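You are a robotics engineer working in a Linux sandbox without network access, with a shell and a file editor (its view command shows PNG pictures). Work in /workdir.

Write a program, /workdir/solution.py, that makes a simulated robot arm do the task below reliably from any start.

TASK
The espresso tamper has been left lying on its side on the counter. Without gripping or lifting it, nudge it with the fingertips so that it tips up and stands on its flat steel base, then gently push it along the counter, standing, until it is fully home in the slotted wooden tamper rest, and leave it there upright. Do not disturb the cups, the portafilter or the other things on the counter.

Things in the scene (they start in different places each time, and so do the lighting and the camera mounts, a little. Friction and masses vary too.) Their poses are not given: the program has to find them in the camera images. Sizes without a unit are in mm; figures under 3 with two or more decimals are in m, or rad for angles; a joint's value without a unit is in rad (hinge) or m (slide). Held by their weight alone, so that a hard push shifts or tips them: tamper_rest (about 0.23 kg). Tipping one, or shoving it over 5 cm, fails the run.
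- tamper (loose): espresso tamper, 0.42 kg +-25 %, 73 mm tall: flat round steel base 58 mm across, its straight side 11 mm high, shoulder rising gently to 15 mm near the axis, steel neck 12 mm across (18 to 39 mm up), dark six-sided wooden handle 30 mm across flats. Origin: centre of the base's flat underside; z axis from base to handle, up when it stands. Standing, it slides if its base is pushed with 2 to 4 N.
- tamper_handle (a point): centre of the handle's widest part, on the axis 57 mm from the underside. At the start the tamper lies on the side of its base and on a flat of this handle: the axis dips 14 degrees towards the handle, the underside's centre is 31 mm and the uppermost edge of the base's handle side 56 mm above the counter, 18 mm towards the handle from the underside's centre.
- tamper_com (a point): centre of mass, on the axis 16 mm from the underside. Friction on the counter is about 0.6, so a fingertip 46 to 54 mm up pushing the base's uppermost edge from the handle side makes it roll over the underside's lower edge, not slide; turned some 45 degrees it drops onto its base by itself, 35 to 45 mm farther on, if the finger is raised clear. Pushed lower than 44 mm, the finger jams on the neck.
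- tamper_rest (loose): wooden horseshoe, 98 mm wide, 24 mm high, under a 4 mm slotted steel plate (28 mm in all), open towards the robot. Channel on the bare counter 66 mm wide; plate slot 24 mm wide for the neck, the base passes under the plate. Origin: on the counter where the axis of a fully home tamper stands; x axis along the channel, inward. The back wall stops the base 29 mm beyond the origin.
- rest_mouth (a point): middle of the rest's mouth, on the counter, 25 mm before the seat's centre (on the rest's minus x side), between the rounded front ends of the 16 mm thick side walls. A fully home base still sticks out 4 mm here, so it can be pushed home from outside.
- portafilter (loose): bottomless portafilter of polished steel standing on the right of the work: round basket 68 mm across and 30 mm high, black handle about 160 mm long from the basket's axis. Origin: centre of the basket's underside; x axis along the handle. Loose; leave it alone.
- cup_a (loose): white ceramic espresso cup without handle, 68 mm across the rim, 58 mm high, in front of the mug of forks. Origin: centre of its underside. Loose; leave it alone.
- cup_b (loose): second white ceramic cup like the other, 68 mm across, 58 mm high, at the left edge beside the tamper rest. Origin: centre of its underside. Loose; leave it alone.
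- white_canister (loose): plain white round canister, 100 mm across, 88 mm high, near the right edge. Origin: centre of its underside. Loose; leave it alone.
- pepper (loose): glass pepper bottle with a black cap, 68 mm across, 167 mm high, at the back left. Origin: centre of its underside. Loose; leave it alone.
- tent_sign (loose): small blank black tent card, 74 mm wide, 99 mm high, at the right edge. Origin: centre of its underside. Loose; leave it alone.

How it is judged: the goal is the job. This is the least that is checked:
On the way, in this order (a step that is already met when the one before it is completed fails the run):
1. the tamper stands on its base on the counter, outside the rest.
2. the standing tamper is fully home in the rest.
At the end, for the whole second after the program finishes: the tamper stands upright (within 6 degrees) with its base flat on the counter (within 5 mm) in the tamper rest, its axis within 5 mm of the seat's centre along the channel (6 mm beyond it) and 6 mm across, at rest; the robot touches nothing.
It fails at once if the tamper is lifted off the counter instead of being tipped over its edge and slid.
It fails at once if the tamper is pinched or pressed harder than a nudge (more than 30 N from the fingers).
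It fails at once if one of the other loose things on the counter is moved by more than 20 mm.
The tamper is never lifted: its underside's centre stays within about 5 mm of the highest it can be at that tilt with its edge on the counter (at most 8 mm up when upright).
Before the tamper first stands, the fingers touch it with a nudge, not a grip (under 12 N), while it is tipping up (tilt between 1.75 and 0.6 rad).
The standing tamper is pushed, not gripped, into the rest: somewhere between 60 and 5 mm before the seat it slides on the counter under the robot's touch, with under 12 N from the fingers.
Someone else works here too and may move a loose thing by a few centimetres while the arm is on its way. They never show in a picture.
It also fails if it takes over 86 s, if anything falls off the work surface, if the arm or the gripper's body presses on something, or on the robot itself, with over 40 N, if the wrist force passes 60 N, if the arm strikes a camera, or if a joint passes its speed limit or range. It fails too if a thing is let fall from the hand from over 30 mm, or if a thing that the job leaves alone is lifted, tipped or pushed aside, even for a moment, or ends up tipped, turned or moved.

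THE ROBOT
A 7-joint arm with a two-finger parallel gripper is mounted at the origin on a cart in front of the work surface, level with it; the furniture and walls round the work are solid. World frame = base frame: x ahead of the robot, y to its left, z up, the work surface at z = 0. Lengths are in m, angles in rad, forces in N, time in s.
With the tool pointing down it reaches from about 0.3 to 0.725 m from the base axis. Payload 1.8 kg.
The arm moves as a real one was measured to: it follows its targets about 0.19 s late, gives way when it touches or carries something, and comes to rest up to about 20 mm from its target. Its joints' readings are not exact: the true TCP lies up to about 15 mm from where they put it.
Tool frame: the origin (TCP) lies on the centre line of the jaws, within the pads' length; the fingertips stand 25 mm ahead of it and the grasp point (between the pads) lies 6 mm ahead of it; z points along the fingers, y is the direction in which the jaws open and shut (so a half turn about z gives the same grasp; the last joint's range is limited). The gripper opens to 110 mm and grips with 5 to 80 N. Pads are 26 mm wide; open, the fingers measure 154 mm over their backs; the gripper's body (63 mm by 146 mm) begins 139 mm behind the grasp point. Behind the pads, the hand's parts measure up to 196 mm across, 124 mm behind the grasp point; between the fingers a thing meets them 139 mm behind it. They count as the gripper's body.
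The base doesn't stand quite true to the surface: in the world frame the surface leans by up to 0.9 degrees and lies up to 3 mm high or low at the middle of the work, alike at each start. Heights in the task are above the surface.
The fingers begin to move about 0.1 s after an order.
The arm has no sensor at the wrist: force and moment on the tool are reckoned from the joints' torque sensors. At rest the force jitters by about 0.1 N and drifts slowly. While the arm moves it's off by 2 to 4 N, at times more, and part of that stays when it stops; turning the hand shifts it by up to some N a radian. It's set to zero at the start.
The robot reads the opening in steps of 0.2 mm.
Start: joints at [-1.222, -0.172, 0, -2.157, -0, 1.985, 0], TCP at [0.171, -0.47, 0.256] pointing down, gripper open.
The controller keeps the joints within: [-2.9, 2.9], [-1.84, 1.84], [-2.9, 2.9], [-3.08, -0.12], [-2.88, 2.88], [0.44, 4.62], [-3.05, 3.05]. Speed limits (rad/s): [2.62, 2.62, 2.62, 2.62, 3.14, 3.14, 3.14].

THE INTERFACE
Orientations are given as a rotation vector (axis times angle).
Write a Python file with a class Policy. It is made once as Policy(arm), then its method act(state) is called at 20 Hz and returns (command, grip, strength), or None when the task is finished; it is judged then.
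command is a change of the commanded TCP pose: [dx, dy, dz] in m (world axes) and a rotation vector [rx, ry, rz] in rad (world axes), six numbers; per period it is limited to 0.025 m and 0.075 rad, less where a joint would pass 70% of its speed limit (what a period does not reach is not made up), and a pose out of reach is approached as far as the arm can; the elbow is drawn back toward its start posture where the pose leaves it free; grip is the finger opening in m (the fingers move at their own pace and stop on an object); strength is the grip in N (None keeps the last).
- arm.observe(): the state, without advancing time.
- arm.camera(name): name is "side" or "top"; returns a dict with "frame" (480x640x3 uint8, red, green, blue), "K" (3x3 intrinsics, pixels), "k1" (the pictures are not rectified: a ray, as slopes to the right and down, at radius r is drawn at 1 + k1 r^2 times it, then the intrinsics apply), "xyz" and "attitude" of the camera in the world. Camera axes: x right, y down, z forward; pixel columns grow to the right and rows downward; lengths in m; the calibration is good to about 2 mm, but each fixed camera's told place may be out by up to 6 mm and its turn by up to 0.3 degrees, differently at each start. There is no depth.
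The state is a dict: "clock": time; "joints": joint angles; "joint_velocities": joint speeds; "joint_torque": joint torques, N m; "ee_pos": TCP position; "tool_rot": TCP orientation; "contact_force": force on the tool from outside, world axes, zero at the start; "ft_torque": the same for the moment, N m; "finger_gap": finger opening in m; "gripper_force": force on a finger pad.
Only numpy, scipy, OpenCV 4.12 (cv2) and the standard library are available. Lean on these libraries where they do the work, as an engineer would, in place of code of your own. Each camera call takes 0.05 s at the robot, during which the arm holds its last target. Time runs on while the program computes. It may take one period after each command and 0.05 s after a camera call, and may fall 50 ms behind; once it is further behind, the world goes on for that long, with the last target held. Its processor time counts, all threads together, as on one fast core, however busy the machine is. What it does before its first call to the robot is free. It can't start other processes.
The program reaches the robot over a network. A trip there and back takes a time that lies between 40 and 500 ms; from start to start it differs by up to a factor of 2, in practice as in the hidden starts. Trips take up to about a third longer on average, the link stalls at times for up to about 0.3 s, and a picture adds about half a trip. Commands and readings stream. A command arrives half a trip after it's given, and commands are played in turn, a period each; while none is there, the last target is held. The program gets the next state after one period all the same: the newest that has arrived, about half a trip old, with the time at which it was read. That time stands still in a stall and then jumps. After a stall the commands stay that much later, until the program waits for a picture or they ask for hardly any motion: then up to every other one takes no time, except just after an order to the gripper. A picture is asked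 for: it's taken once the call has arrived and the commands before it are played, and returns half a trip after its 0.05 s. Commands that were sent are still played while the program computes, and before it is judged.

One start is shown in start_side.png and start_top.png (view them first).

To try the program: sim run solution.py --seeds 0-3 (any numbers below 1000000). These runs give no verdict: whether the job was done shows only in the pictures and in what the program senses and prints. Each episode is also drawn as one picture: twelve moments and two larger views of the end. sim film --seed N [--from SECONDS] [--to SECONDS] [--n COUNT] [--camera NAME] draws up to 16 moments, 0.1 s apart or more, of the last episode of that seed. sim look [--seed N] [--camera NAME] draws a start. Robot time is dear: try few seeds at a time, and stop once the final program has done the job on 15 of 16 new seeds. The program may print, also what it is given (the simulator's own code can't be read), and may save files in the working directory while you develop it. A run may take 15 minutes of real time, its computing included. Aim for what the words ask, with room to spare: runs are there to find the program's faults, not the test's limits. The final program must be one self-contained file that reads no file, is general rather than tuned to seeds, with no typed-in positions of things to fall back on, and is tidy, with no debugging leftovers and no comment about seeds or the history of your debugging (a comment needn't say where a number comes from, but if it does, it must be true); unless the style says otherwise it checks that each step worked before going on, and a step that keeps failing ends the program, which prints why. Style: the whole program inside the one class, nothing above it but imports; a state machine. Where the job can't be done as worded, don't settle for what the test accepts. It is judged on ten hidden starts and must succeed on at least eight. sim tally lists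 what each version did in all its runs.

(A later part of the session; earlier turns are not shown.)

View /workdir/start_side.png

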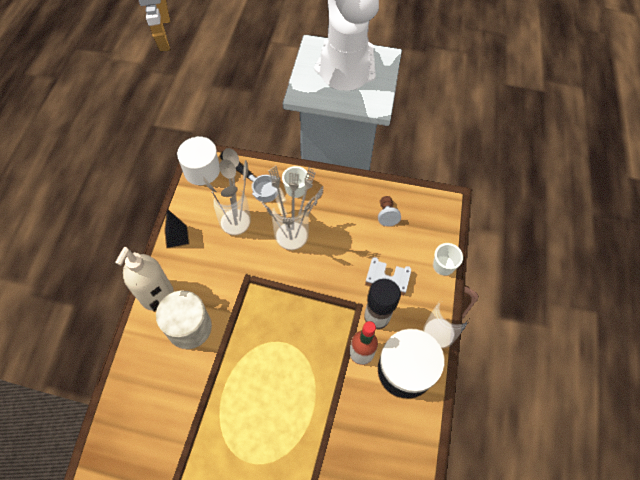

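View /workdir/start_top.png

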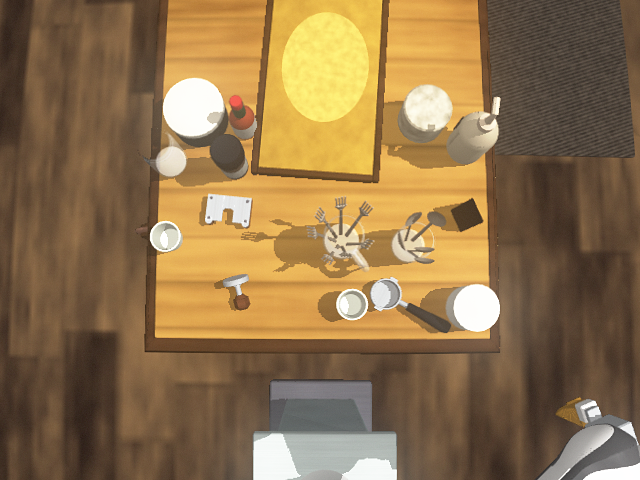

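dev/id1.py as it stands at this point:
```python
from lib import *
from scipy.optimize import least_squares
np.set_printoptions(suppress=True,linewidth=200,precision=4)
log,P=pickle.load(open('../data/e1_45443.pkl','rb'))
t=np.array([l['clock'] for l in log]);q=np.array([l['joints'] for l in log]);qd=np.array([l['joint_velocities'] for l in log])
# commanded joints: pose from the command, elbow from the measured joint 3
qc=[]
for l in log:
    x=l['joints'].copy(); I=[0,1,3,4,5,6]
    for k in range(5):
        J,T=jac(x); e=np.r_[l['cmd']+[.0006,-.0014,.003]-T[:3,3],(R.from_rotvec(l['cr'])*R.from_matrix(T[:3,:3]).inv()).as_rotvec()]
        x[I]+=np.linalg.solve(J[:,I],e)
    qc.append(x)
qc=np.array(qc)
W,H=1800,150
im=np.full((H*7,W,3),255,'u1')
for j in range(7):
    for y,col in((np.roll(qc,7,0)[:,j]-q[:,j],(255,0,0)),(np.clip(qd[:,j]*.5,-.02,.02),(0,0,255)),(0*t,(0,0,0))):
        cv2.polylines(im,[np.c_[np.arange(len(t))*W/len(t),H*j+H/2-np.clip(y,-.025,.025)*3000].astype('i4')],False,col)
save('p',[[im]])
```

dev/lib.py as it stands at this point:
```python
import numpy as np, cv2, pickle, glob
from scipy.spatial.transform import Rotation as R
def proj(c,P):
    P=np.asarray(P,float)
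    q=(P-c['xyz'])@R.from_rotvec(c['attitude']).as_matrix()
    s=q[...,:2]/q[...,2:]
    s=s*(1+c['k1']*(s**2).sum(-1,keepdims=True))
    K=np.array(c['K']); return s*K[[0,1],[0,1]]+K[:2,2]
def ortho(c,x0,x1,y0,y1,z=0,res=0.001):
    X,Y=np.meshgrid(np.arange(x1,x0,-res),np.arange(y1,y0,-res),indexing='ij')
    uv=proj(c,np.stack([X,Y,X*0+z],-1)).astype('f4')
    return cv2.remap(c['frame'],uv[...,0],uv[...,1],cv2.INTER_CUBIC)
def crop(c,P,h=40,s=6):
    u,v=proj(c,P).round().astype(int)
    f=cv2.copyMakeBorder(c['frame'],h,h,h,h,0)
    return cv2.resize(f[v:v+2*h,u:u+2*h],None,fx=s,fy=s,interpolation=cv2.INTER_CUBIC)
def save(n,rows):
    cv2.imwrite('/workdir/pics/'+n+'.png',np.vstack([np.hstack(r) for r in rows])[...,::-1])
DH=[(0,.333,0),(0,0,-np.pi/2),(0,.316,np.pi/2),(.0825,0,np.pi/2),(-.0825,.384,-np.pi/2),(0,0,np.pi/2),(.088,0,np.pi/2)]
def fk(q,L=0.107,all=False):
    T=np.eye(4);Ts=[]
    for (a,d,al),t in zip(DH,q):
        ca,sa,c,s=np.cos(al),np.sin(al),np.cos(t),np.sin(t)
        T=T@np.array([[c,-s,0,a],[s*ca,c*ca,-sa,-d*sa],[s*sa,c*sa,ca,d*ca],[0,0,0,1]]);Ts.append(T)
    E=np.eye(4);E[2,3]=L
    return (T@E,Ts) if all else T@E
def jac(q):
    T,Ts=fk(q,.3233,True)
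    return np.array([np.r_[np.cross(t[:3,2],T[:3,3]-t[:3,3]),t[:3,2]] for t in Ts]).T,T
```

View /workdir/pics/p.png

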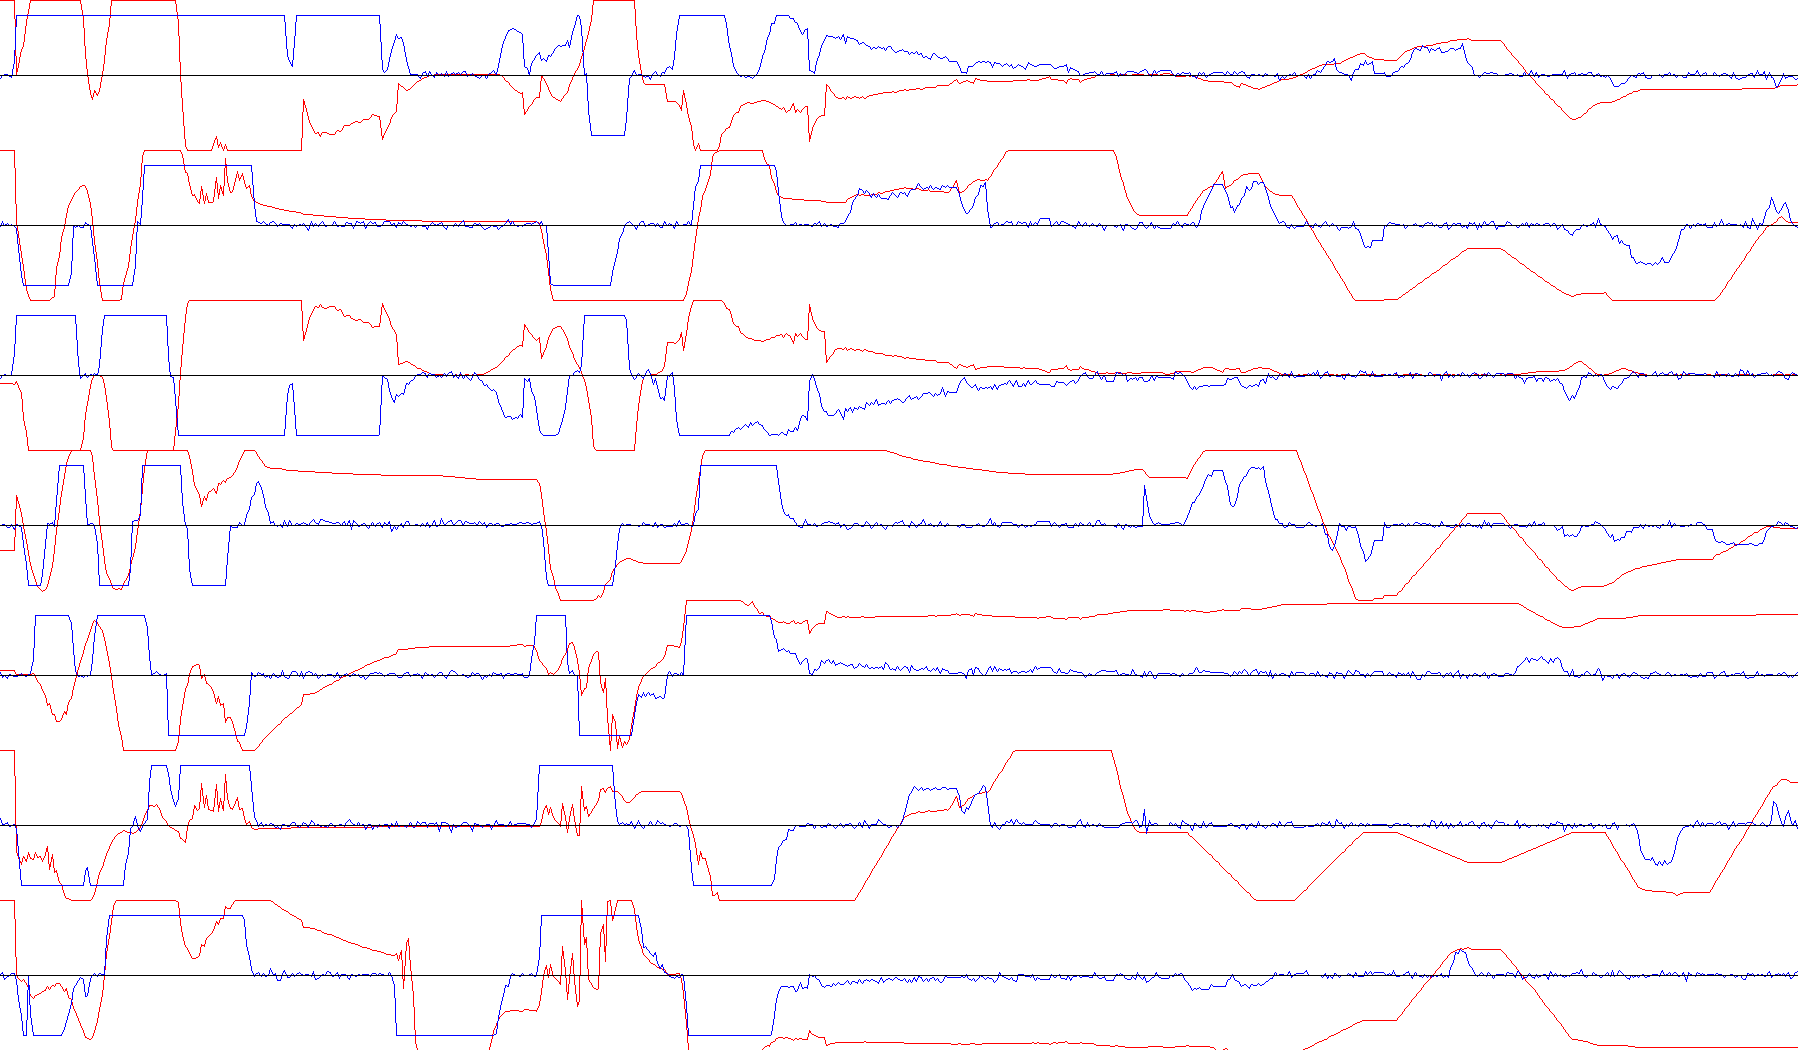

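```bash
cd /workdir/dev; cat >> id1.py <<'E'
from scipy.ndimage import uniform_filter1d as uf
v=uf(qd,3,axis=0)
for j in (0,1,3,4,5,6):
  best=[]
  for lag in range(2,9):
    e=np.roll(qc,lag,0)[:,j]-q[:,j]; m=(abs(v[:,j])>.008)&(abs(v[:,j])<.4)&(t>1)&~((t>22.9)&(t<26.7))
    A=np.c_[np.sign(v[m,j]),np.ones(m.sum()),v[m,j]]; x=np.linalg.lstsq(A,e[m],rcond=None)[0]
    best.append((np.std(A@x-e[m]).round(4),lag,x,m.sum()))
  print(j+1,min(best,key=lambda b:b[0]))
E
python3 id1.py
cat > v4.py <<'E'
from lib import *
from scipy.optimize import minimize
D=[pickle.load(open(f,'rb')) for f in sorted(glob.glob('../data/d_*'))]
acc=[]
g=np.arange(-.06,.06,.00015)
for d in D:
  c=d['top'];o=ortho(c,.55,.72,.13,.33,.028,.0005).astype('f4')
  m=((o[...,2]/o[...,0]>.75)&(o[...,0]>150)).astype('u1')
  n,l,s,ce=cv2.connectedComponentsWithStats(m);k=1+np.argmax(s[1:,4])
  yy,xx=np.nonzero(l==k);p=np.c_[.72-yy*.0005,.33-xx*.0005];cen=p.mean(0)
  w,V=np.linalg.eigh(np.cov(p.T));ax=V[:,0]*np.sign(V[0,0]);ay=np.array([-ax[1],ax[0]]);print(cen,np.arctan2(ax[1],ax[0]))
  P=cen-g[:,None,None]*ax-g[None,:,None]*ay
  uv=proj(c,np.dstack([P,P[...,0]*0+.028])).astype('f4')
  acc.append(cv2.remap(c['frame'],uv[...,0],uv[...,1],cv2.INTER_CUBIC))
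a=np.mean(acc,0).astype('u1').copy()
for i in range(-5,6):
  k=int(400+i*.01/.00015);a[k,::4]=(255,0,0);a[::4,k]=(255,0,0)
log,P=pickle.load(open('../data/e1_45443.pkl','rb'))
p=P[4];Rm=R.from_rotvec(p['st']['tool_rot']).as_matrix();g=np.arange(-.08,.08,.0002)
X=p['st']['ee_pos']+.013*Rm[:,0]+g[None,:,None]*Rm[:,1]+(g[:,None,None]-.035)*Rm[:,2]
uv=proj(p['side'],X).astype('f4');b=cv2.remap(p['side']['frame'],uv[...,0],uv[...,1],cv2.INTER_CUBIC)
for i in range(0,800,50): b[i,::4]=(255,0,0);b[::4,i]=(255,0,0)
save('p',[[a,b]])
E
python3 v4.py
```

View /workdir/pics/p.png

```text
1 (np.float64(0.0233), 5, array([-0.0551,  0.0413,  0.2123]), np.int64(324))
2 (np.float64(0.0107), 8, array([ 0.0153, -0.0045,  0.0173]), np.int64(276))
4 (np.float64(0.0101), 5, array([0.0161, 0.0116, 0.1598]), np.int64(216))
5 (np.float64(0.0166), 8, array([ 0.0082, -0.0018, -0.047 ]), np.int64(172))
6 (np.float64(0.008), 5, array([ 0.0115, -0.0078,  0.1184]), np.int64(183))
7 (np.float64(0.0118), 5, array([0.0113, 0.0015, 0.1817]), np.int64(160))
[0.63686203 0.17936255] 0.13680811312303265
[0.64587593 0.19309892] -0.20001331585747004
[0.65554562 0.18825068] -0.24811636933630316
[0.66089108 0.23463919] 0.15524374177478248
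[0.65621603 0.23241905] -0.10761174702632989
[0.64326582 0.22251621] 0.033937574594355736
[0.65216974 0.21955391] -0.16787741665850267
[0.6373147  0.24346172] -0.1151833876477483
/workdir/dev/v4.py:8: RuntimeWarning: divide by zero encountered in divide
  m=((o[...,2]/o[...,0]>.75)&(o[...,0]>150)).astype('u1')
```

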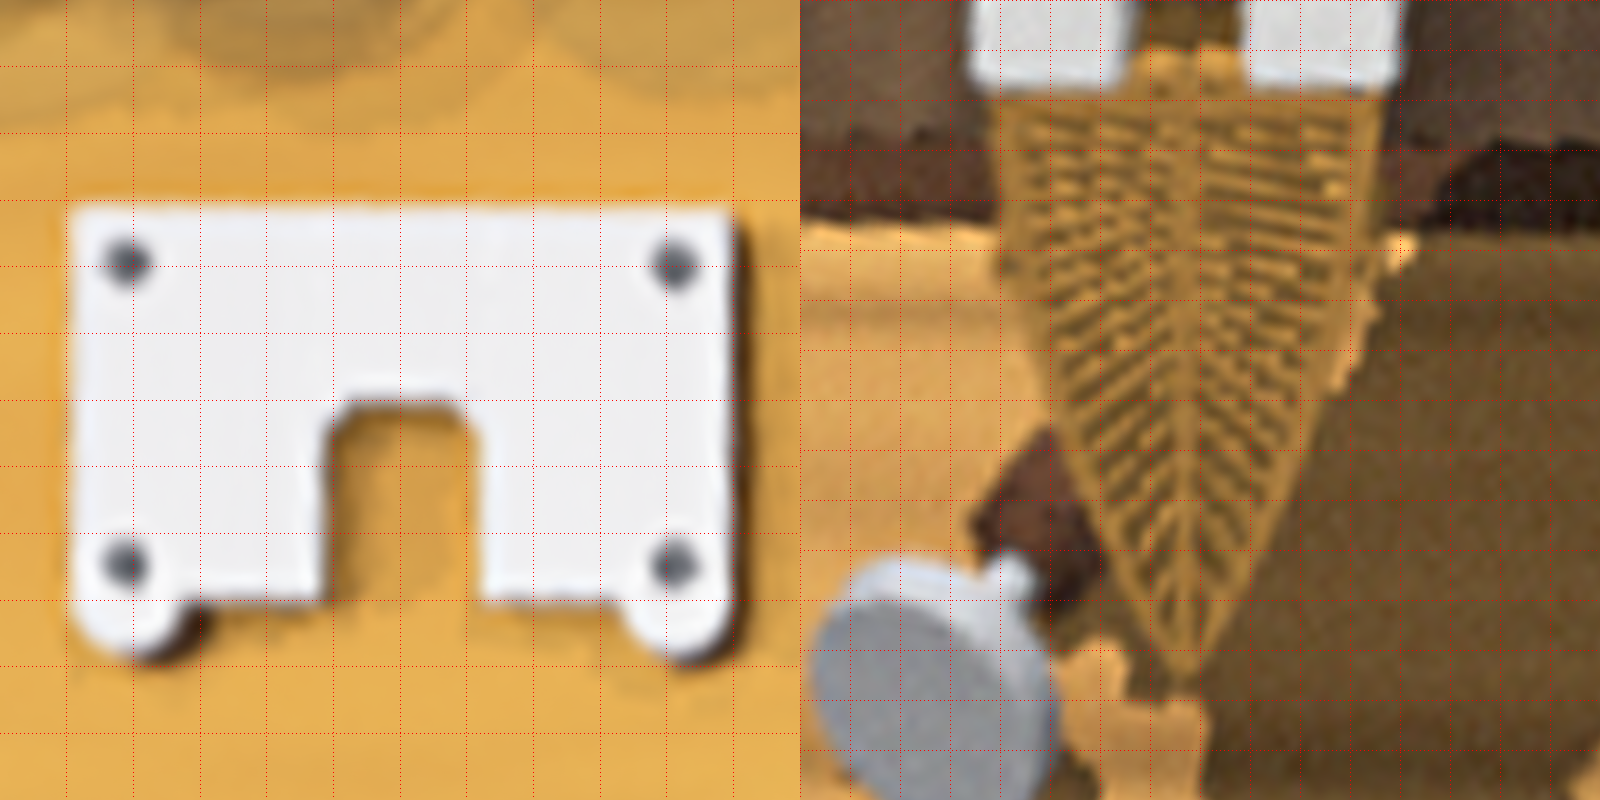

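```bash
cd /workdir; cat > solution.py <<'E'
from collections import deque

import cv2
import numpy as np
from scipy.spatial.transform import Rotation


class Policy:
    """Tips the tamper onto its base and slides it into its rest.

    A state machine: each state is a generator that yields once per control
    period and returns the name of the next state.

        survey -> look -> calibrate -> tip_up -> look -> stage -> seat -> look -> done

    `look` checks what the last step achieved and chooses what comes next.
    Poses are (x, y, yaw) on the counter as the side camera sees them; adding
    `hand_bias` turns a place into the arm's own reading of it. Heights are
    above the counter, which is found by touch.
    """

    class Failure(Exception):
        """A step cannot be done; the message says why."""

    DT = 0.05
    TIME_LIMIT = 84.0
    MAX_TRIES = {"look": 10, "calibrate": 3, "tip_up": 3, "stage": 4, "seat": 4}

    # Arm: modified Denavit-Hartenberg rows (a, d, alpha) and the hand's length.
    LINKS = ((0, 0.333, 0), (0, 0, -np.pi / 2), (0, 0.316, np.pi / 2),
             (0.0825, 0, np.pi / 2), (-0.0825, 0.384, -np.pi / 2),
             (0, 0, np.pi / 2), (0.088, 0, np.pi / 2))
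    WRIST_TO_TIP = 0.3483
    TCP_TO_TIP = 0.025
    # Servo: the third joint is left to the controller's elbow rule. Friction
    # makes each of the others trail its target by about its dead band.
    SERVO_JOINTS = [0, 1, 3, 4, 5, 6]
    DEAD_BAND = np.array([0.006, 0.013, 0.016, 0.012, 0.011, 0.012])
    REVERSAL = 0.0012
    TRIM_GAIN = 1.3
    LAG_PERIODS = (6, 14)

    # Things.
    BASE_RADIUS = 0.029
    LYING_DIP = np.radians(14)
    LYING_HEIGHT = 0.0308
    PLATE_FRONT = -0.017
    PLATE_LENGTH = 0.059
    SLOT_LENGTH = 0.030
    FINGER_HALF_WIDTH = 0.013
    FINGER_PROFILE = ((0, 0.002), (0.027, 0.014), (0.057, 0.027), (0.087, 0.037), (0.117, 0.039))

    # Motions.
    TRANSIT_HEIGHT = 0.30
    TRANSIT_RADIUS = 0.40
    HOVER = 0.105
    PUSH_HEIGHT = 0.005
    PUSH_GAP = 0.024
    PUSH_SPEED = 0.028
    RUN_UP = 0.016
    STAGE_X = -0.070
    SEAT_X = 0.0015
    TOUCH_FORCE = 4.0
    JAM_FORCE = 11.0
    GOOD_FIT = 0.35

    def __init__(self, arm):
        self.arm = arm
        self.state = "survey"
        self.steps = self.survey()
        self.tries = dict.fromkeys(self.MAX_TRIES, 0)
        self.reading = None
        self.gap = self.PUSH_GAP

        self.tamper = self.rest = None
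        self.standing = False
        self.hand_bias = None
        self.touches = []

        self.goal = self.yaw = self.sent = None
        self.trail = deque(maxlen=self.LAG_PERIODS[1])
        self.trim = np.zeros(6)
        self.lean = np.zeros(6)
        self.feeling = False

    def act(self, state):
        fresh = self.reading is None or state["clock"] > self.reading["clock"]
        self.reading = state
        if self.goal is None:
            self.start_servo()
        try:
            if state["clock"] > self.TIME_LIMIT:
                raise self.Failure("out of time")
            while self.state != "done":
                try:
                    next(self.steps)
                    return self.servo(fresh), self.gap, 10.0
                except StopIteration as end:
                    self.enter(end.value)
        except self.Failure as why:
            print(f"Giving up in state '{self.state}': {why}")
        return None

    def enter(self, name):
        if name in self.tries:
            self.tries[name] += 1
            if self.tries[name] > self.MAX_TRIES[name]:
                raise self.Failure(f"'{name}' was tried {self.MAX_TRIES[name]} times without success")
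        self.state = name
        if name != "done":
            self.steps = getattr(self, name)()

    # ------------------------------------------------------------------ states

    def survey(self):
        """Find the work from the start pose and swing over to it, above the clutter."""
        top = self.picture("top")
        middle = np.array([0.52, 0.0])
        self.rest = self.find_rest(top, middle, (0.25, 0.42))
        self.tamper, self.standing = self.find_tamper(top, middle, (0.25, 0.42))
        if self.rest is None or self.tamper is None:
            raise self.Failure("cannot find the tamper and its rest")

        ends = np.array([self.goal[:2], self.lookout()])
        radii, bearings = np.hypot(*ends.T), np.arctan2(ends[:, 1], ends[:, 0])
        height, turn = self.goal[2], self.yaw - bearings[0]
        for u in self.ease(3.0):
            bearing = np.interp(u, (0, 1), bearings)
            radius = np.interp(u, (0, 0.25, 0.75, 1), (radii[0], *[self.TRANSIT_RADIUS] * 2, radii[1]))
            z = np.interp(u, (0, 0.25, 0.8, 1), (height, *[self.TRANSIT_HEIGHT] * 2, 0.22))
            self.goal = np.r_[radius * self.along(bearing), z]
            self.yaw = bearing + turn
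            yield
        return "look"

    def look(self):
        """Step out of both cameras' way, see how things lie and choose the next step."""
        yield from self.rise()
        yield from self.move(np.r_[self.lookout(), self.HOVER + 0.025], speed=0.16)
        yield from self.wait(0.3)
        top, side = self.picture("top"), self.picture("side")
        rest = self.find_rest(top, self.rest[:2], 0.06)
        tamper, standing = self.find_tamper(top, self.tamper[:2], 0.09, rest)
        if rest is None or tamper is None:
            print("The top camera does not show the tamper and its rest; looking again.")
            return "look"
        self.rest, self.tamper, self.standing = rest, tamper, standing

        depth, across = self.in_rest(tamper[:2])
        if standing and depth > -0.003 and abs(across) < 0.0055:
            print(f"The tamper stands in its rest, {depth * 1e3:+.1f} mm along "
                  f"and {across * 1e3:+.1f} mm across from the seat's centre.")
            return "done"

        # The cameras disagree by some millimetres: carry the poses over to the side camera.
        if depth < self.STAGE_X / 2 or not standing:
            seen = self.refind_tamper(side, 0.025)
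            if seen is None:
                print("The side camera does not show the tamper; looking again.")
                return "look"
            self.camera_shift = np.r_[seen[:2] - tamper[:2], 0]
        self.rest, self.tamper = rest + self.camera_shift, tamper + self.camera_shift

        if self.hand_bias is None:
            return "calibrate"
        if not standing:
            return "tip_up"
        return "seat" if depth > self.STAGE_X and abs(across) < 0.006 else "stage"

    def calibrate(self):
        """Touch the bare counter and see where the fingertips really are."""
        mouth = self.from_rest(self.PLATE_FRONT - 0.008)
        spot = (self.tamper[:2] + mouth) / 2 + 0.008 * self.along(self.rest[2])
        self.gap = self.PUSH_GAP
        yield from self.move(np.r_[spot, self.HOVER + 0.015], self.hand_yaw(self.rest[2]), speed=0.16)
        yield from self.move(np.r_[spot, 0.028], speed=0.10)
        yield from self.touch(0.06)
        yield from self.move(np.r_[self.goal[:2], self.counter(spot) + 0.008], speed=0.03)
        yield from self.wait(0.6)
        side = self.picture("side")
        self.reading = self.arm.observe()
        tip = self.tip()
        shape = self.finger_shape(tip[2] - self.counter(tip[:2]))
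        seen = self.find_fingers(side, shape, tip[:2])
        if seen is None:
            print("The fingertips cannot be made out; trying again.")
            return "look"
        self.hand_bias = tip[:2] - seen
        return "look" if self.standing else "tip_up"

    def tip_up(self):
        """Roll the tamper over its edge with the shut fingertips, then rise clear of the handle."""
        def at(ahead, height):
            return self.above(self.tamper[:2] + ahead * self.along(self.tamper[2]), height)

        self.gap = 0.0
        yield from self.rise()
        yaw = self.hand_yaw(self.tamper[2] + np.pi / 2)
        yield from self.move(at(-0.055, self.HOVER), yaw, speed=0.14)
        yield from self.wait(0.3)
        seen = self.refind_tamper(self.picture("side"), 0.05)
        if seen is None or np.linalg.norm(seen[:2] - self.tamper[:2]) > 0.008:
            print("The tamper is no longer where it lay; looking again.")
            return "look"

        yield from self.move(at(-0.052, 0.049), speed=0.07)
        yield from self.settle()
        if (yield from self.push(at(-0.024, 0.049), at(0.004, 0.052), at(0.032, 0.051))):
            yield from self.move(at(0.052, self.HOVER), speed=0.06)
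        else:
            print("The tamper resists being tipped; backing off.")
            yield from self.move(at(-0.03, 0.075), speed=0.06)
        self.tamper[:2] += 0.035 * self.along(self.tamper[2])
        return "look"

    def stage(self):
        """Slide the standing tamper to the channel's centre line, short of the mouth."""
        depth = self.in_rest(self.tamper[:2])[0]
        target = self.from_rest(np.clip(depth + 0.03, self.STAGE_X, self.STAGE_X + 0.012))
        way = target - self.tamper[:2]
        heading = np.arctan2(way[1], way[0])
        if not (yield from self.get_behind(heading)):
            return "look"
        self.tamper[:2] = target
        if not (yield from self.push(self.behind(target, heading))):
            print("The tamper resists sliding; backing off.")
            yield from self.back_off(heading)
            return "look"

        # Swing round the base, just clear of it, until the hand faces the channel.
        turn, yaw = self.wrap(self.rest[2] - heading), self.yaw
        for u in self.ease(0.4 + abs(turn) / 0.7):
            self.goal = self.behind(target, heading + u * turn, 0.002 * np.sin(np.pi * u))
            self.yaw = yaw + u * turn
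            yield
        return "seat"

    def seat(self):
        """Push the tamper up to the mouth, check its line there, and push it home."""
        heading = self.rest[2]
        if self.goal[2] > self.HOVER / 2 and not (yield from self.get_behind(heading)):
            return "look"
        depth = self.in_rest(self.tamper[:2])[0]
        offset = np.zeros(2)
        if depth < self.STAGE_X + 0.015:
            self.tamper[:2] = self.from_rest(depth + 0.014)
            free = yield from self.push(self.behind(self.tamper[:2], heading))
            yield from self.wait(0.7)
            side = self.picture("side")
            self.reading = self.arm.observe()
            seen = self.refind_tamper(side, 0.02)
            if not free or seen is None or abs(self.in_rest(seen[:2])[1]) > 0.008 or self.rest_moved(side):
                print("The tamper is not in line with the rest; looking again.")
                yield from self.back_off(heading)
                return "look"
            offset = self.tip()[:2] - self.behind(seen[:2], heading)[:2]
            self.hand_bias += offset
            depth = self.in_rest(seen[:2])[0]

        stops = [x for x in (self.PLATE_FRONT - 0.02,) if x > depth] + [self.SEAT_X]
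        if (yield from self.push(*[self.behind(self.from_rest(x), heading) for x in stops])):
            yield from self.wait(0.9)
        else:
            print("The tamper jams in the rest; backing off.")
        self.tamper[:2] = self.rest[:2]
        yield from self.back_off(heading)
        return "look"

    # ---------------------------------------------------------------- geometry

    @staticmethod
    def along(angle):
        return np.array([np.cos(angle), np.sin(angle)])

    @staticmethod
    def wrap(angle):
        return (angle + np.pi) % (2 * np.pi) - np.pi

    def in_rest(self, place):
        """A place as (along, across) the channel from the seat's centre."""
        way = place - self.rest[:2]
        return way @ self.along(self.rest[2]), way @ self.along(self.rest[2] + np.pi / 2)

    def from_rest(self, depth):
        return self.rest[:2] + depth * self.along(self.rest[2])

    def counter(self, place):
        """The counter's height as the arm reads it: a nearly level plane through the touches."""
        touches = np.array(self.touches)
        mean = touches.mean(axis=0)
        spread = touches - mean
        slope = np.linalg.solve(spread[:, :2].T @ spread[:, :2] + 0.03 ** 2 * np.eye(2),
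                                spread[:, :2].T @ spread[:, 2])
        return mean[2] + slope @ (place - mean[:2])

    def above(self, place, height):
        place = place + self.hand_bias
        return np.r_[place, self.counter(place) + height]

    def behind(self, place, heading, clearance=0.0):
        """The fingertip goal at which both parted fingers meet a base standing at `place`."""
        reach = self.FINGER_HALF_WIDTH + np.sqrt(self.BASE_RADIUS ** 2 - (self.PUSH_GAP / 2) ** 2)
        return self.above(place - (reach + clearance) * self.along(heading), self.PUSH_HEIGHT)

    def lookout(self):
        """A place beside the tamper from which the arm hides nothing."""
        return self.tamper[:2] + (-0.08, np.copysign(0.11, self.tamper[1]))

    def hand_yaw(self, yaw):
        """Of `yaw` and its half turn, the nearer one that the last joint can reach."""
        bearing = np.arctan2(self.goal[1], self.goal[0])
        options = bearing + self.wrap(yaw - bearing + np.array([0, np.pi]))
        return min(options, key=lambda a: abs(a - self.yaw) + 10 * (abs(a - bearing) > 2.1))

    # ----------------------------------------------------------------- motions

    def ease(self, duration):
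        u = np.linspace(0, 1, max(int(np.ceil(duration / self.DT)), 1) + 1)[1:]
        return u * u * (3 - 2 * u)

    def wait(self, duration):
        for _ in range(round(duration / self.DT)):
            yield

    def move(self, goal, yaw=None, speed=0.1):
        start, yaw_start = self.goal, self.yaw
        turn = 0.0 if yaw is None else yaw - yaw_start
        for u in self.ease(max(np.linalg.norm(goal - start) / speed, abs(turn) / 0.85, 0.2)):
            self.goal, self.yaw = start + u * (goal - start), yaw_start + u * turn
            yield

    def rise(self):
        height = self.HOVER + (self.counter(self.goal[:2]) if self.touches else 0)
        if self.goal[2] < height - 0.005:
            yield from self.move(np.r_[self.goal[:2], height], speed=0.12)

    def settle(self, tolerance=0.0015, patience=1.5):
        yield from self.wait(0.4)
        for _ in self.wait(patience):
            if np.linalg.norm(self.tip() - self.goal) < tolerance:
                return
            yield

    def touch(self, travel):
        """Lower the fingertips until the counter pushes back, and note where that is."""
        speed = 0.018
        forces = []
        self.feeling = True
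        for _ in self.wait(travel / speed):
            self.goal = self.goal - (0, 0, speed * self.DT)
            yield
            forces.append(self.reading["contact_force"][2])
            if len(forces) > 8 and min(forces[-2:]) - np.median(forces[:-4]) > self.TOUCH_FORCE:
                self.touches.append(self.tip())
                self.feeling = False
                return
        raise self.Failure("the fingertips do not find the counter")

    def push(self, *goals):
        """Follow straight lines at pushing speed; False if the way is blocked."""
        idle = self.reading["contact_force"].copy()
        for goal in goals:
            steps = int(np.linalg.norm(goal - self.goal) / (self.PUSH_SPEED * self.DT)) + 1
            for self.goal in np.linspace(self.goal, goal, steps + 1)[1:]:
                yield
                if np.linalg.norm(self.reading["contact_force"] - idle) > self.JAM_FORCE:
                    return False
        return True

    def get_behind(self, heading):
        """Set the parted fingertips down behind the standing tamper; False if it has moved."""
        self.gap = self.PUSH_GAP
        start = self.behind(self.tamper[:2], heading, self.RUN_UP)
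        yield from self.rise()
        yield from self.move(start + (0, 0, self.HOVER), self.hand_yaw(heading), speed=0.14)
        yield from self.wait(0.3)
        if self.in_rest(self.tamper[:2])[0] < self.STAGE_X / 2:
            seen = self.refind_tamper(self.picture("side"), 0.05)
            if seen is None or np.linalg.norm(seen[:2] - self.tamper[:2]) > 0.006:
                print("The tamper is no longer where it stood; looking again.")
                return False
        yield from self.move(start + (0, 0, 0.010), speed=0.09)
        yield from self.touch(0.035)
        yield from self.move(self.behind(self.tamper[:2], heading, self.RUN_UP), speed=0.03)
        yield from self.settle()
        return True

    def back_off(self, heading):
        yield from self.move(self.goal + np.r_[-0.025 * self.along(heading), 0.008], speed=0.05)

    # ------------------------------------------------------------------- servo

    def attitude(self):
        return Rotation.from_rotvec(self.reading["tool_rot"])

    def tip(self):
        return self.reading["ee_pos"] + self.attitude().apply((0, 0, self.TCP_TO_TIP))

    def hand_heading(self):
        x_axis = self.attitude().apply((1, 0, 0))
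        return np.arctan2(x_axis[1], x_axis[0])

    @staticmethod
    def pointing_down(yaw):
        return Rotation.from_euler("xz", (np.pi, yaw))

    def jacobian(self):
        """Fingertip velocity and spin per unit speed of each servo joint."""
        turn, place, axes, places = np.eye(3), np.zeros(3), [], []
        for (a, d, alpha), q in zip(self.LINKS, self.reading["joints"]):
            place = place + turn @ (a, -d * np.sin(alpha), d * np.cos(alpha))
            turn = turn @ Rotation.from_euler("XZ", (alpha, q)).as_matrix()
            axes.append(turn[:, 2])
            places.append(place)
        arms = place + self.WRIST_TO_TIP * turn[:, 2] - np.array(places)
        return np.c_[np.cross(axes, arms), axes].T[:, self.SERVO_JOINTS]

    def start_servo(self):
        self.goal, self.yaw = self.tip(), self.hand_heading()
        self.sent = self.reading["ee_pos"].copy(), self.attitude()
        self.trail.extend([np.r_[self.goal, 0, 0, self.yaw]] * self.trail.maxlen)

    def servo(self, fresh):
        """The command that keeps the fingertips on the goal in spite of friction and sag.

        Each joint's target leans by its dead band the way the joint should go,
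        and a slow trim takes up the rest. The arm runs late by a time that
        varies, so it is compared with the nearest of the goals it may be at.
        """
        jacobian = self.jacobian()
        pose = np.r_[self.goal, 0, 0, self.yaw]
        step = pose - self.trail[-1]
        self.trail.append(pose)
        trail = np.array(self.trail)
        pace = np.linalg.norm(np.diff(trail, axis=0) * (1, 1, 1, 0, 0, 0.1), axis=1).max() / self.DT

        correction = np.zeros(6)
        if fresh and pace < 0.05:
            due = trail[:-self.LAG_PERIODS[0]]
            misses = np.c_[due[:, :3] - self.tip(), 0.1 * self.wrap(due[:, 5] - self.hand_heading())]
            nearest = np.argmin(np.linalg.norm(misses, axis=1))
            twist = self.pointing_down(due[nearest, 5]) * self.attitude().inv()
            error = np.r_[misses[nearest, :3], twist.as_rotvec()]
            if self.feeling:
                error[2] = 0
            correction = self.TRIM_GAIN * self.DT * np.linalg.solve(jacobian, error)
        self.trim = np.clip(self.trim + correction, -0.06, 0.06)
        self.lean = np.clip(self.lean + (np.linalg.solve(jacobian, step) + correction) / self.REVERSAL, -1, 1)

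        offset = jacobian @ (self.trim + self.lean * self.DEAD_BAND)
        attitude = Rotation.from_rotvec(offset[3:]) * self.pointing_down(self.yaw)
        tcp = self.goal + offset[:3] - attitude.apply((0, 0, self.TCP_TO_TIP))
        shift, turn = tcp - self.sent[0], (attitude * self.sent[1].inv()).as_rotvec()
        shift /= max(1, np.linalg.norm(shift) / 0.024)
        turn /= max(1, np.linalg.norm(turn) / 0.074)
        self.sent = self.sent[0] + shift, Rotation.from_rotvec(turn) * self.sent[1]
        return np.r_[shift, turn]

    # ------------------------------------------------------------------ shapes
    # A shape is a list of convex parts (corner points, colour) in drawing order.
    # A colour has one value for each layer of the picture that it is matched to.

    @staticmethod
    def turned(profile):
        """Corner points of a solid of revolution given as (height, radius) pairs."""
        angles = np.linspace(0, 2 * np.pi, 24, endpoint=False)
        return np.array([(r * np.cos(a), r * np.sin(a), z) for z, r in profile for a in angles])

    def tamper_shape(self, standing):
        """Standing, or lying with x pointing from the handle to the base."""
        parts = [(self.turned(((0, self.BASE_RADIUS), (0.011, self.BASE_RADIUS), (0.015, 0.008))), (1, 0)),
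                 (self.turned(((0.015, 0.006), (0.039, 0.006))), (1, 0)),
                 (self.turned(((0.039, 0.009), (0.050, 0.0165), (0.064, 0.0165), (0.073, 0.010))), (0, 1))]
        if standing:
            return parts
        lay = Rotation.from_euler("y", -np.pi / 2 - self.LYING_DIP)
        return [(lay.apply(points) + (0, 0, self.LYING_HEIGHT), colour) for points, colour in parts[::-1]]

    def plate_shape(self):
        front, back = self.PLATE_FRONT, self.PLATE_FRONT + self.PLATE_LENGTH
        parts = [[(x, y, z) for x in (front + self.SLOT_LENGTH, back) for y in (-0.013, 0.013) for z in (0.024, 0.028)]]
        for side in (-1, 1):
            parts.append([(x, side * y, z) for x in (front, back) for y in (0.012, 0.049) for z in (0.024, 0.028)])
            parts.append(self.turned(((0.024, 0.008), (0.028, 0.008))) + (front, side * 0.041, 0))
        return [(np.array(points), (1, 0)) for points in parts]

    def finger_shape(self, height):
        """Both fingers as the hand now holds them, their tips `height` above the counter."""
        inner = self.reading["finger_gap"] / 2
        parts = [[(x, side * y, -up) for up, thickness in self.FINGER_PROFILE
                  for x in (-self.FINGER_HALF_WIDTH, self.FINGER_HALF_WIDTH) for y in (inner, inner + thickness)]
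                 for side in (-1, 1)]
        return [(self.attitude().apply(points) + (0, 0, height), (1,)) for points in parts]

    @staticmethod
    def placed(shape, pose):
        turn = Rotation.from_euler("z", pose[2]).as_matrix()
        return [(points @ turn.T + (pose[0], pose[1], 0), colour) for points, colour in shape]

    # ------------------------------------------------------------------ vision

    def picture(self, name):
        """A camera's view, with layers for steel and dark wood made of colour ratios, which shadows hardly change."""
        view = dict(self.arm.camera(name))
        red, green, blue = cv2.split(view["frame"].astype(np.float32) + 1)
        view["axes"] = Rotation.from_rotvec(view["attitude"]).as_matrix()
        view["blueness"] = blue / red
        steel = np.clip((view["blueness"] - 0.52) / 0.32, 0, 1)
        wood = np.clip((0.72 - green / red) / 0.12, 0, 1)
        black = ((cv2.blur(red, (3, 3)) < 85) & (green / red > 0.76) & (view["blueness"] > 0.6)).astype(np.uint8)
        black = cv2.dilate(cv2.morphologyEx(black, cv2.MORPH_OPEN, np.ones((3, 3))), np.ones((5, 5)))
        view["layers"] = np.dstack([steel, wood])
        view["usable"] = 1 - black.astype(np.float32)
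        return view

    @staticmethod
    def project(view, points):
        rays = (points - view["xyz"]) @ view["axes"]
        slopes = rays[:, :2] / rays[:, 2:]
        slopes *= 1 + view["k1"] * (slopes ** 2).sum(axis=1, keepdims=True)
        intrinsics = np.asarray(view["K"])
        return slopes * intrinsics.diagonal()[:2] + intrinsics[:2, 2]

    @staticmethod
    def unproject(view, pixel, height):
        slopes = cv2.undistortPoints(np.array([[pixel]], float), np.asarray(view["K"], float),
                                     np.array([view["k1"], 0, 0, 0])).ravel()
        ray = view["axes"] @ np.r_[slopes, 1]
        return (view["xyz"] + ray * (height - view["xyz"][2]) / ray[2])[:2]

    def bounds(self, view, points, margin):
        pixels = self.project(view, points)
        size = view["frame"].shape[1::-1]
        return (np.clip(pixels.min(axis=0) - margin, 0, size).astype(int),
                np.clip(pixels.max(axis=0) + margin + 1, 0, size).astype(int))

    def draw(self, view, parts, low, high):
        """How the parts would show in the view's layers between two pixel corners."""
        fine = 5
        width, height = high - low
        canvas = np.zeros((height * fine, width * fine, view["layers"].shape[2]), np.float32)
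        for points, colour in parts:
            pixels = (self.project(view, points) - low + 0.5) * fine - 0.5
            cv2.fillConvexPoly(canvas, cv2.convexHull(np.round(pixels * 16).astype(np.int32)), colour, shift=4)
        small = cv2.GaussianBlur(cv2.resize(canvas, (width, height), interpolation=cv2.INTER_AREA), (3, 3), 0.5)
        return small.reshape(height, width, -1)

    def search(self, view, shape, centre, reach, yaws, layers):
        """The pose, within `reach` of `centre`, at which the shape best stands out from its surroundings."""
        height = np.vstack([points for points, _ in shape])[:, 2].mean()
        anchor = self.project(view, np.r_[centre, height][None])[0]
        corners = np.array([np.r_[centre + np.multiply(reach, (i, j)), height] for i in (-1, 1) for j in (-1, 1)])
        first, last = self.bounds(view, corners, 30)
        region = view["layers"][first[1]:last[1], first[0]:last[0]]
        best = -np.inf, None
        for yaw in yaws:
            parts = self.placed(shape, np.r_[centre, yaw])
            low, high = self.bounds(view, np.vstack([points for points, _ in parts]), 4)
            drawn = self.draw(view, parts, low, high)
            scores = []
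            for layer in layers:
                inside = drawn[..., layer]
                halo = cv2.dilate(inside, np.ones((7, 7))) - inside
                scores.append(cv2.matchTemplate(region[..., layer], inside / inside.sum() - halo / halo.sum(),
                                                cv2.TM_CCORR))
            _, score, _, corner = cv2.minMaxLoc(np.min(scores, axis=0))
            if score > best[0]:
                best = score, np.r_[self.unproject(view, first + corner + anchor - low, height), yaw]
        return best[1]

    def fit(self, view, shape, pose, free, layers, scenery=()):
        """Refine the first `free` numbers of a pose by Gauss-Newton; also returns the share of the shape that is amiss."""
        parts = self.placed(shape, pose)
        low, high = self.bounds(view, np.vstack([points for points, _ in parts]), 5)
        window = np.s_[low[1]:high[1], low[0]:high[0]]
        alone = self.draw(view, parts, low, high)[..., layers]
        near = cv2.dilate((alone.sum(axis=2) > 0.3).astype(np.float32), np.ones((7, 7)))
        weight = (near * view["usable"][window])[..., None]
        seen = view["layers"][window][..., layers]

        def residual(trial):
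            parts = self.placed(shape, trial)
            return (weight * (self.draw(view, parts[:1] + list(scenery) + parts[1:], low, high)[..., layers] - seen)).ravel()

        nudges = np.diag((0.001, 0.001, 0.03))[:free]
        for _ in range(8):
            slopes = np.array([residual(pose + nudge) - residual(pose - nudge) for nudge in nudges]).T / 2
            change = np.clip(np.linalg.lstsq(slopes, -residual(pose), rcond=None)[0], -2, 2)
            pose = pose + change @ nudges
            if np.abs(change).max() < 0.1:
                break
        wrong = (residual(pose).reshape(-1, len(layers)) ** 2).sum(axis=0)
        return pose, np.mean(wrong / ((weight * alone ** 2).sum(axis=(0, 1)) + 1))

    def find_rest(self, view, centre, reach):
        shape = self.plate_shape()
        pose = self.search(view, shape, centre, reach, np.radians(np.arange(-40, 41, 10)), [0])
        pose, amiss = self.fit(view, shape, pose, 3, [0])
        return pose if amiss < self.GOOD_FIT else None

    def find_tamper(self, view, centre, reach, rest=None):
        """The tamper's pose (None if it is not seen) and whether it stands."""
        scenery = [] if rest is None else self.placed(self.plate_shape(), rest)
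        lying, upright = self.tamper_shape(False), self.tamper_shape(True)
        guess = self.search(view, lying, centre, reach, np.radians(np.arange(-180, 180, 15)), [0, 1])
        options = [(*self.fit(view, lying, guess, 3, [0, 1], scenery), False)]
        for layers in ([0, 1], [1]):
            guess = self.search(view, upright, centre, reach, [0.0], layers)
            options.append((*self.fit(view, upright, guess, 2, [0, 1], scenery), True))
        pose, amiss, standing = min(options, key=lambda option: option[1])
        return (pose if amiss < self.GOOD_FIT else None), standing

    def refind_tamper(self, view, reach):
        """The tamper's pose near where it is thought to be, by its steel alone, or None."""
        shape = self.tamper_shape(self.standing)
        guess = self.search(view, shape, self.tamper[:2], reach, [self.tamper[2]], [0])
        pose, amiss = self.fit(view, shape, guess, 2, [0], self.placed(self.plate_shape(), self.rest))
        return pose if amiss < self.GOOD_FIT else None

    def rest_moved(self, view):
        scenery = self.placed(self.tamper_shape(True), self.tamper)
        pose, amiss = self.fit(view, self.plate_shape(), self.rest, 2, [0], scenery)
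        return amiss > self.GOOD_FIT or np.linalg.norm(pose[:2] - self.rest[:2]) > 0.005

    def find_fingers(self, view, shape, centre):
        """Where the fingertips are: they are a quarter less blue than the counter around them."""
        low, high = self.bounds(view, np.r_[centre, 0][None], 30)
        around = view["blueness"][low[1]:high[1], low[0]:high[0]]
        gold = np.clip((1 - view["blueness"] / np.median(around[around < 0.55])) / 0.25, -0.2, 1.2)
        grey = cv2.dilate((view["blueness"] > 0.7).astype(np.float32), np.ones((3, 3)))
        view = dict(view, layers=gold[..., None].astype(np.float32), usable=1 - grey)
        pose, amiss = self.fit(view, shape, self.search(view, shape, centre, 0.03, [0.0], [0]), 2, [0])
        return pose[:2] if amiss < 0.6 else None
E
cat > dev/vt.py <<'E'
from lib import *
import sys,time; sys.path.insert(0,'..')
from solution import Policy
np.set_printoptions(suppress=True,linewidth=200,precision=4)
cv2.setNumThreads(1)
class A:
    def camera(s,n): return s.d[n]
class P(Policy):
    def fit(s,*a,**k):
        r=super().fit(*a,**k); s.am.append(round(float(r[1]),2)); return r
def overlay(p,v,parts,P0,h=30,s=6):
    im=crop(v,P0,h,s); u=proj(v,P0).round()
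    for pts,c in parts:
        px=(p.project(v,pts)-u+h+.5)*s-.5
        cv2.polylines(im,[cv2.convexHull(px.round().astype('i4'))],True,(0,0,255))
    return im
if __name__=='__main__':
  rows=[[],[],[],[]]
  for f in sorted(glob.glob('../data/d_*')):
    a=A();a.d=pickle.load(open(f,'rb'));p=P(a);p.am=[];t=time.time()
    top=p.picture('top');side=p.picture('side');m=np.array([.52,0])
    p.rest=p.find_rest(top,m,(.25,.42));p.tamper,p.standing=p.find_tamper(top,m,(.25,.42))
    s=p.refind_tamper(side,.025);t=time.time()-t
    r,_=p.fit(side,p.plate_shape(),p.rest+np.r_[(s-p.tamper)[:2],0],2,[0])
    s2,_=p.fit(side,p.tamper_shape(False),s,3,[0,1])
    print(p.rest,p.tamper,p.standing,(s-p.tamper)[:2]*1e3,(r-p.rest)[:2]*1e3,(s2-s)*[1e3,1e3,1],p.am,round(t,2))
    for i,(v,sh,po) in enumerate(((top,p.tamper_shape(0),p.tamper),(side,p.tamper_shape(0),s),(top,p.plate_shape(),p.rest),(side,p.plate_shape(),r))):
        rows[i].append(overlay(p,v,p.placed(sh,po),np.r_[po[:2]+[-.02 if i<2 else .01,0],.03],30,4))
  save('p',rows)
  log,Q=pickle.load(open('../data/e1_45443.pkl','rb'))
  for k in (5,6,7):
    a.d=Q[k];p.reading=Q[k]['st'];p.am=[];v=p.picture('side');tip=p.tip()
    print(tip[:2]-p.find_fingers(v,p.finger_shape(tip[2]-.0025),tip[:2]),p.am)
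E
cd dev; python3 vt.py
```

View /workdir/pics/p.png

```text
[0.6233 0.1774 0.107 ] [0.4876 0.2176 0.248 ] False [ 5.0779 -8.1442] [ 5.5059 -8.4642] [ 0.1101 -0.0259 -0.0058] [0.01, 0.12, 0.5, 0.6, 0.02, 0.01, 0.15] 0.11
[ 0.6327  0.1956 -0.2024] [ 0.4849  0.2624 -0.8036] False [4.5622 2.5178] [3.3994 2.8183] [ 0.2266 -0.0058  0.0138] [0.02, 0.1, 0.48, 0.57, 0.02, 0.02, 0.18] 0.1
[ 0.643   0.1918 -0.2451] [0.4951 0.2809 0.405 ] False [-7.5763  2.5571] [-7.2993  2.99  ] [ 0.022  -0.0667  0.0007] [0.02, 0.17, 0.53, 0.7, 0.02, 0.02, 0.26] 0.11
[0.6477 0.2324 0.1591] [ 0.4906  0.2025 -0.2849] False [3.3093 4.9488] [3.0228 3.9453] [ 0.0508  0.0228 -0.0015] [0.02, 0.1, 0.56, 0.56, 0.02, 0.02, 0.15] 0.1
[ 0.6432  0.2336 -0.1086] [ 0.4527  0.2218 -0.8271] False [-1.7377 -0.1192] [-1.5117  0.2507] [ 0.0788 -0.1024  0.0012] [0.02, 0.09, 0.53, 0.56, 0.02, 0.02, 0.12] 0.1
[0.63   0.2218 0.0372] [0.4589 0.2831 0.3102] False [ 2.9063 -4.51  ] [ 3.9414 -3.6302] [0.0689 0.0006 0.0072] [0.01, 0.08, 0.48, 0.57, 0.02, 0.01, 0.18] 0.1
[ 0.639   0.2215 -0.169 ] [ 0.4734  0.2062 -0.7198] False [-2.8885  0.8633] [-2.8322  0.6012] [ 0.0291 -0.1066 -0.0048] [0.02, 0.07, 0.49, 0.55, 0.02, 0.1, 0.26] 0.1
[ 0.6243  0.2448 -0.112 ] [0.4976 0.2003 0.4159] False [5.4597 8.1303] [4.6168 7.4205] [ 0.2222 -0.0506 -0.0069] [0.01, 0.23, 0.52, 0.74, 0.02, 0.02, 0.2] 0.09
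[ 0.0108 -0.0074] [0.29]
[ 0.0105 -0.0064] [0.28]
[ 0.0112 -0.0079] [0.32]
```

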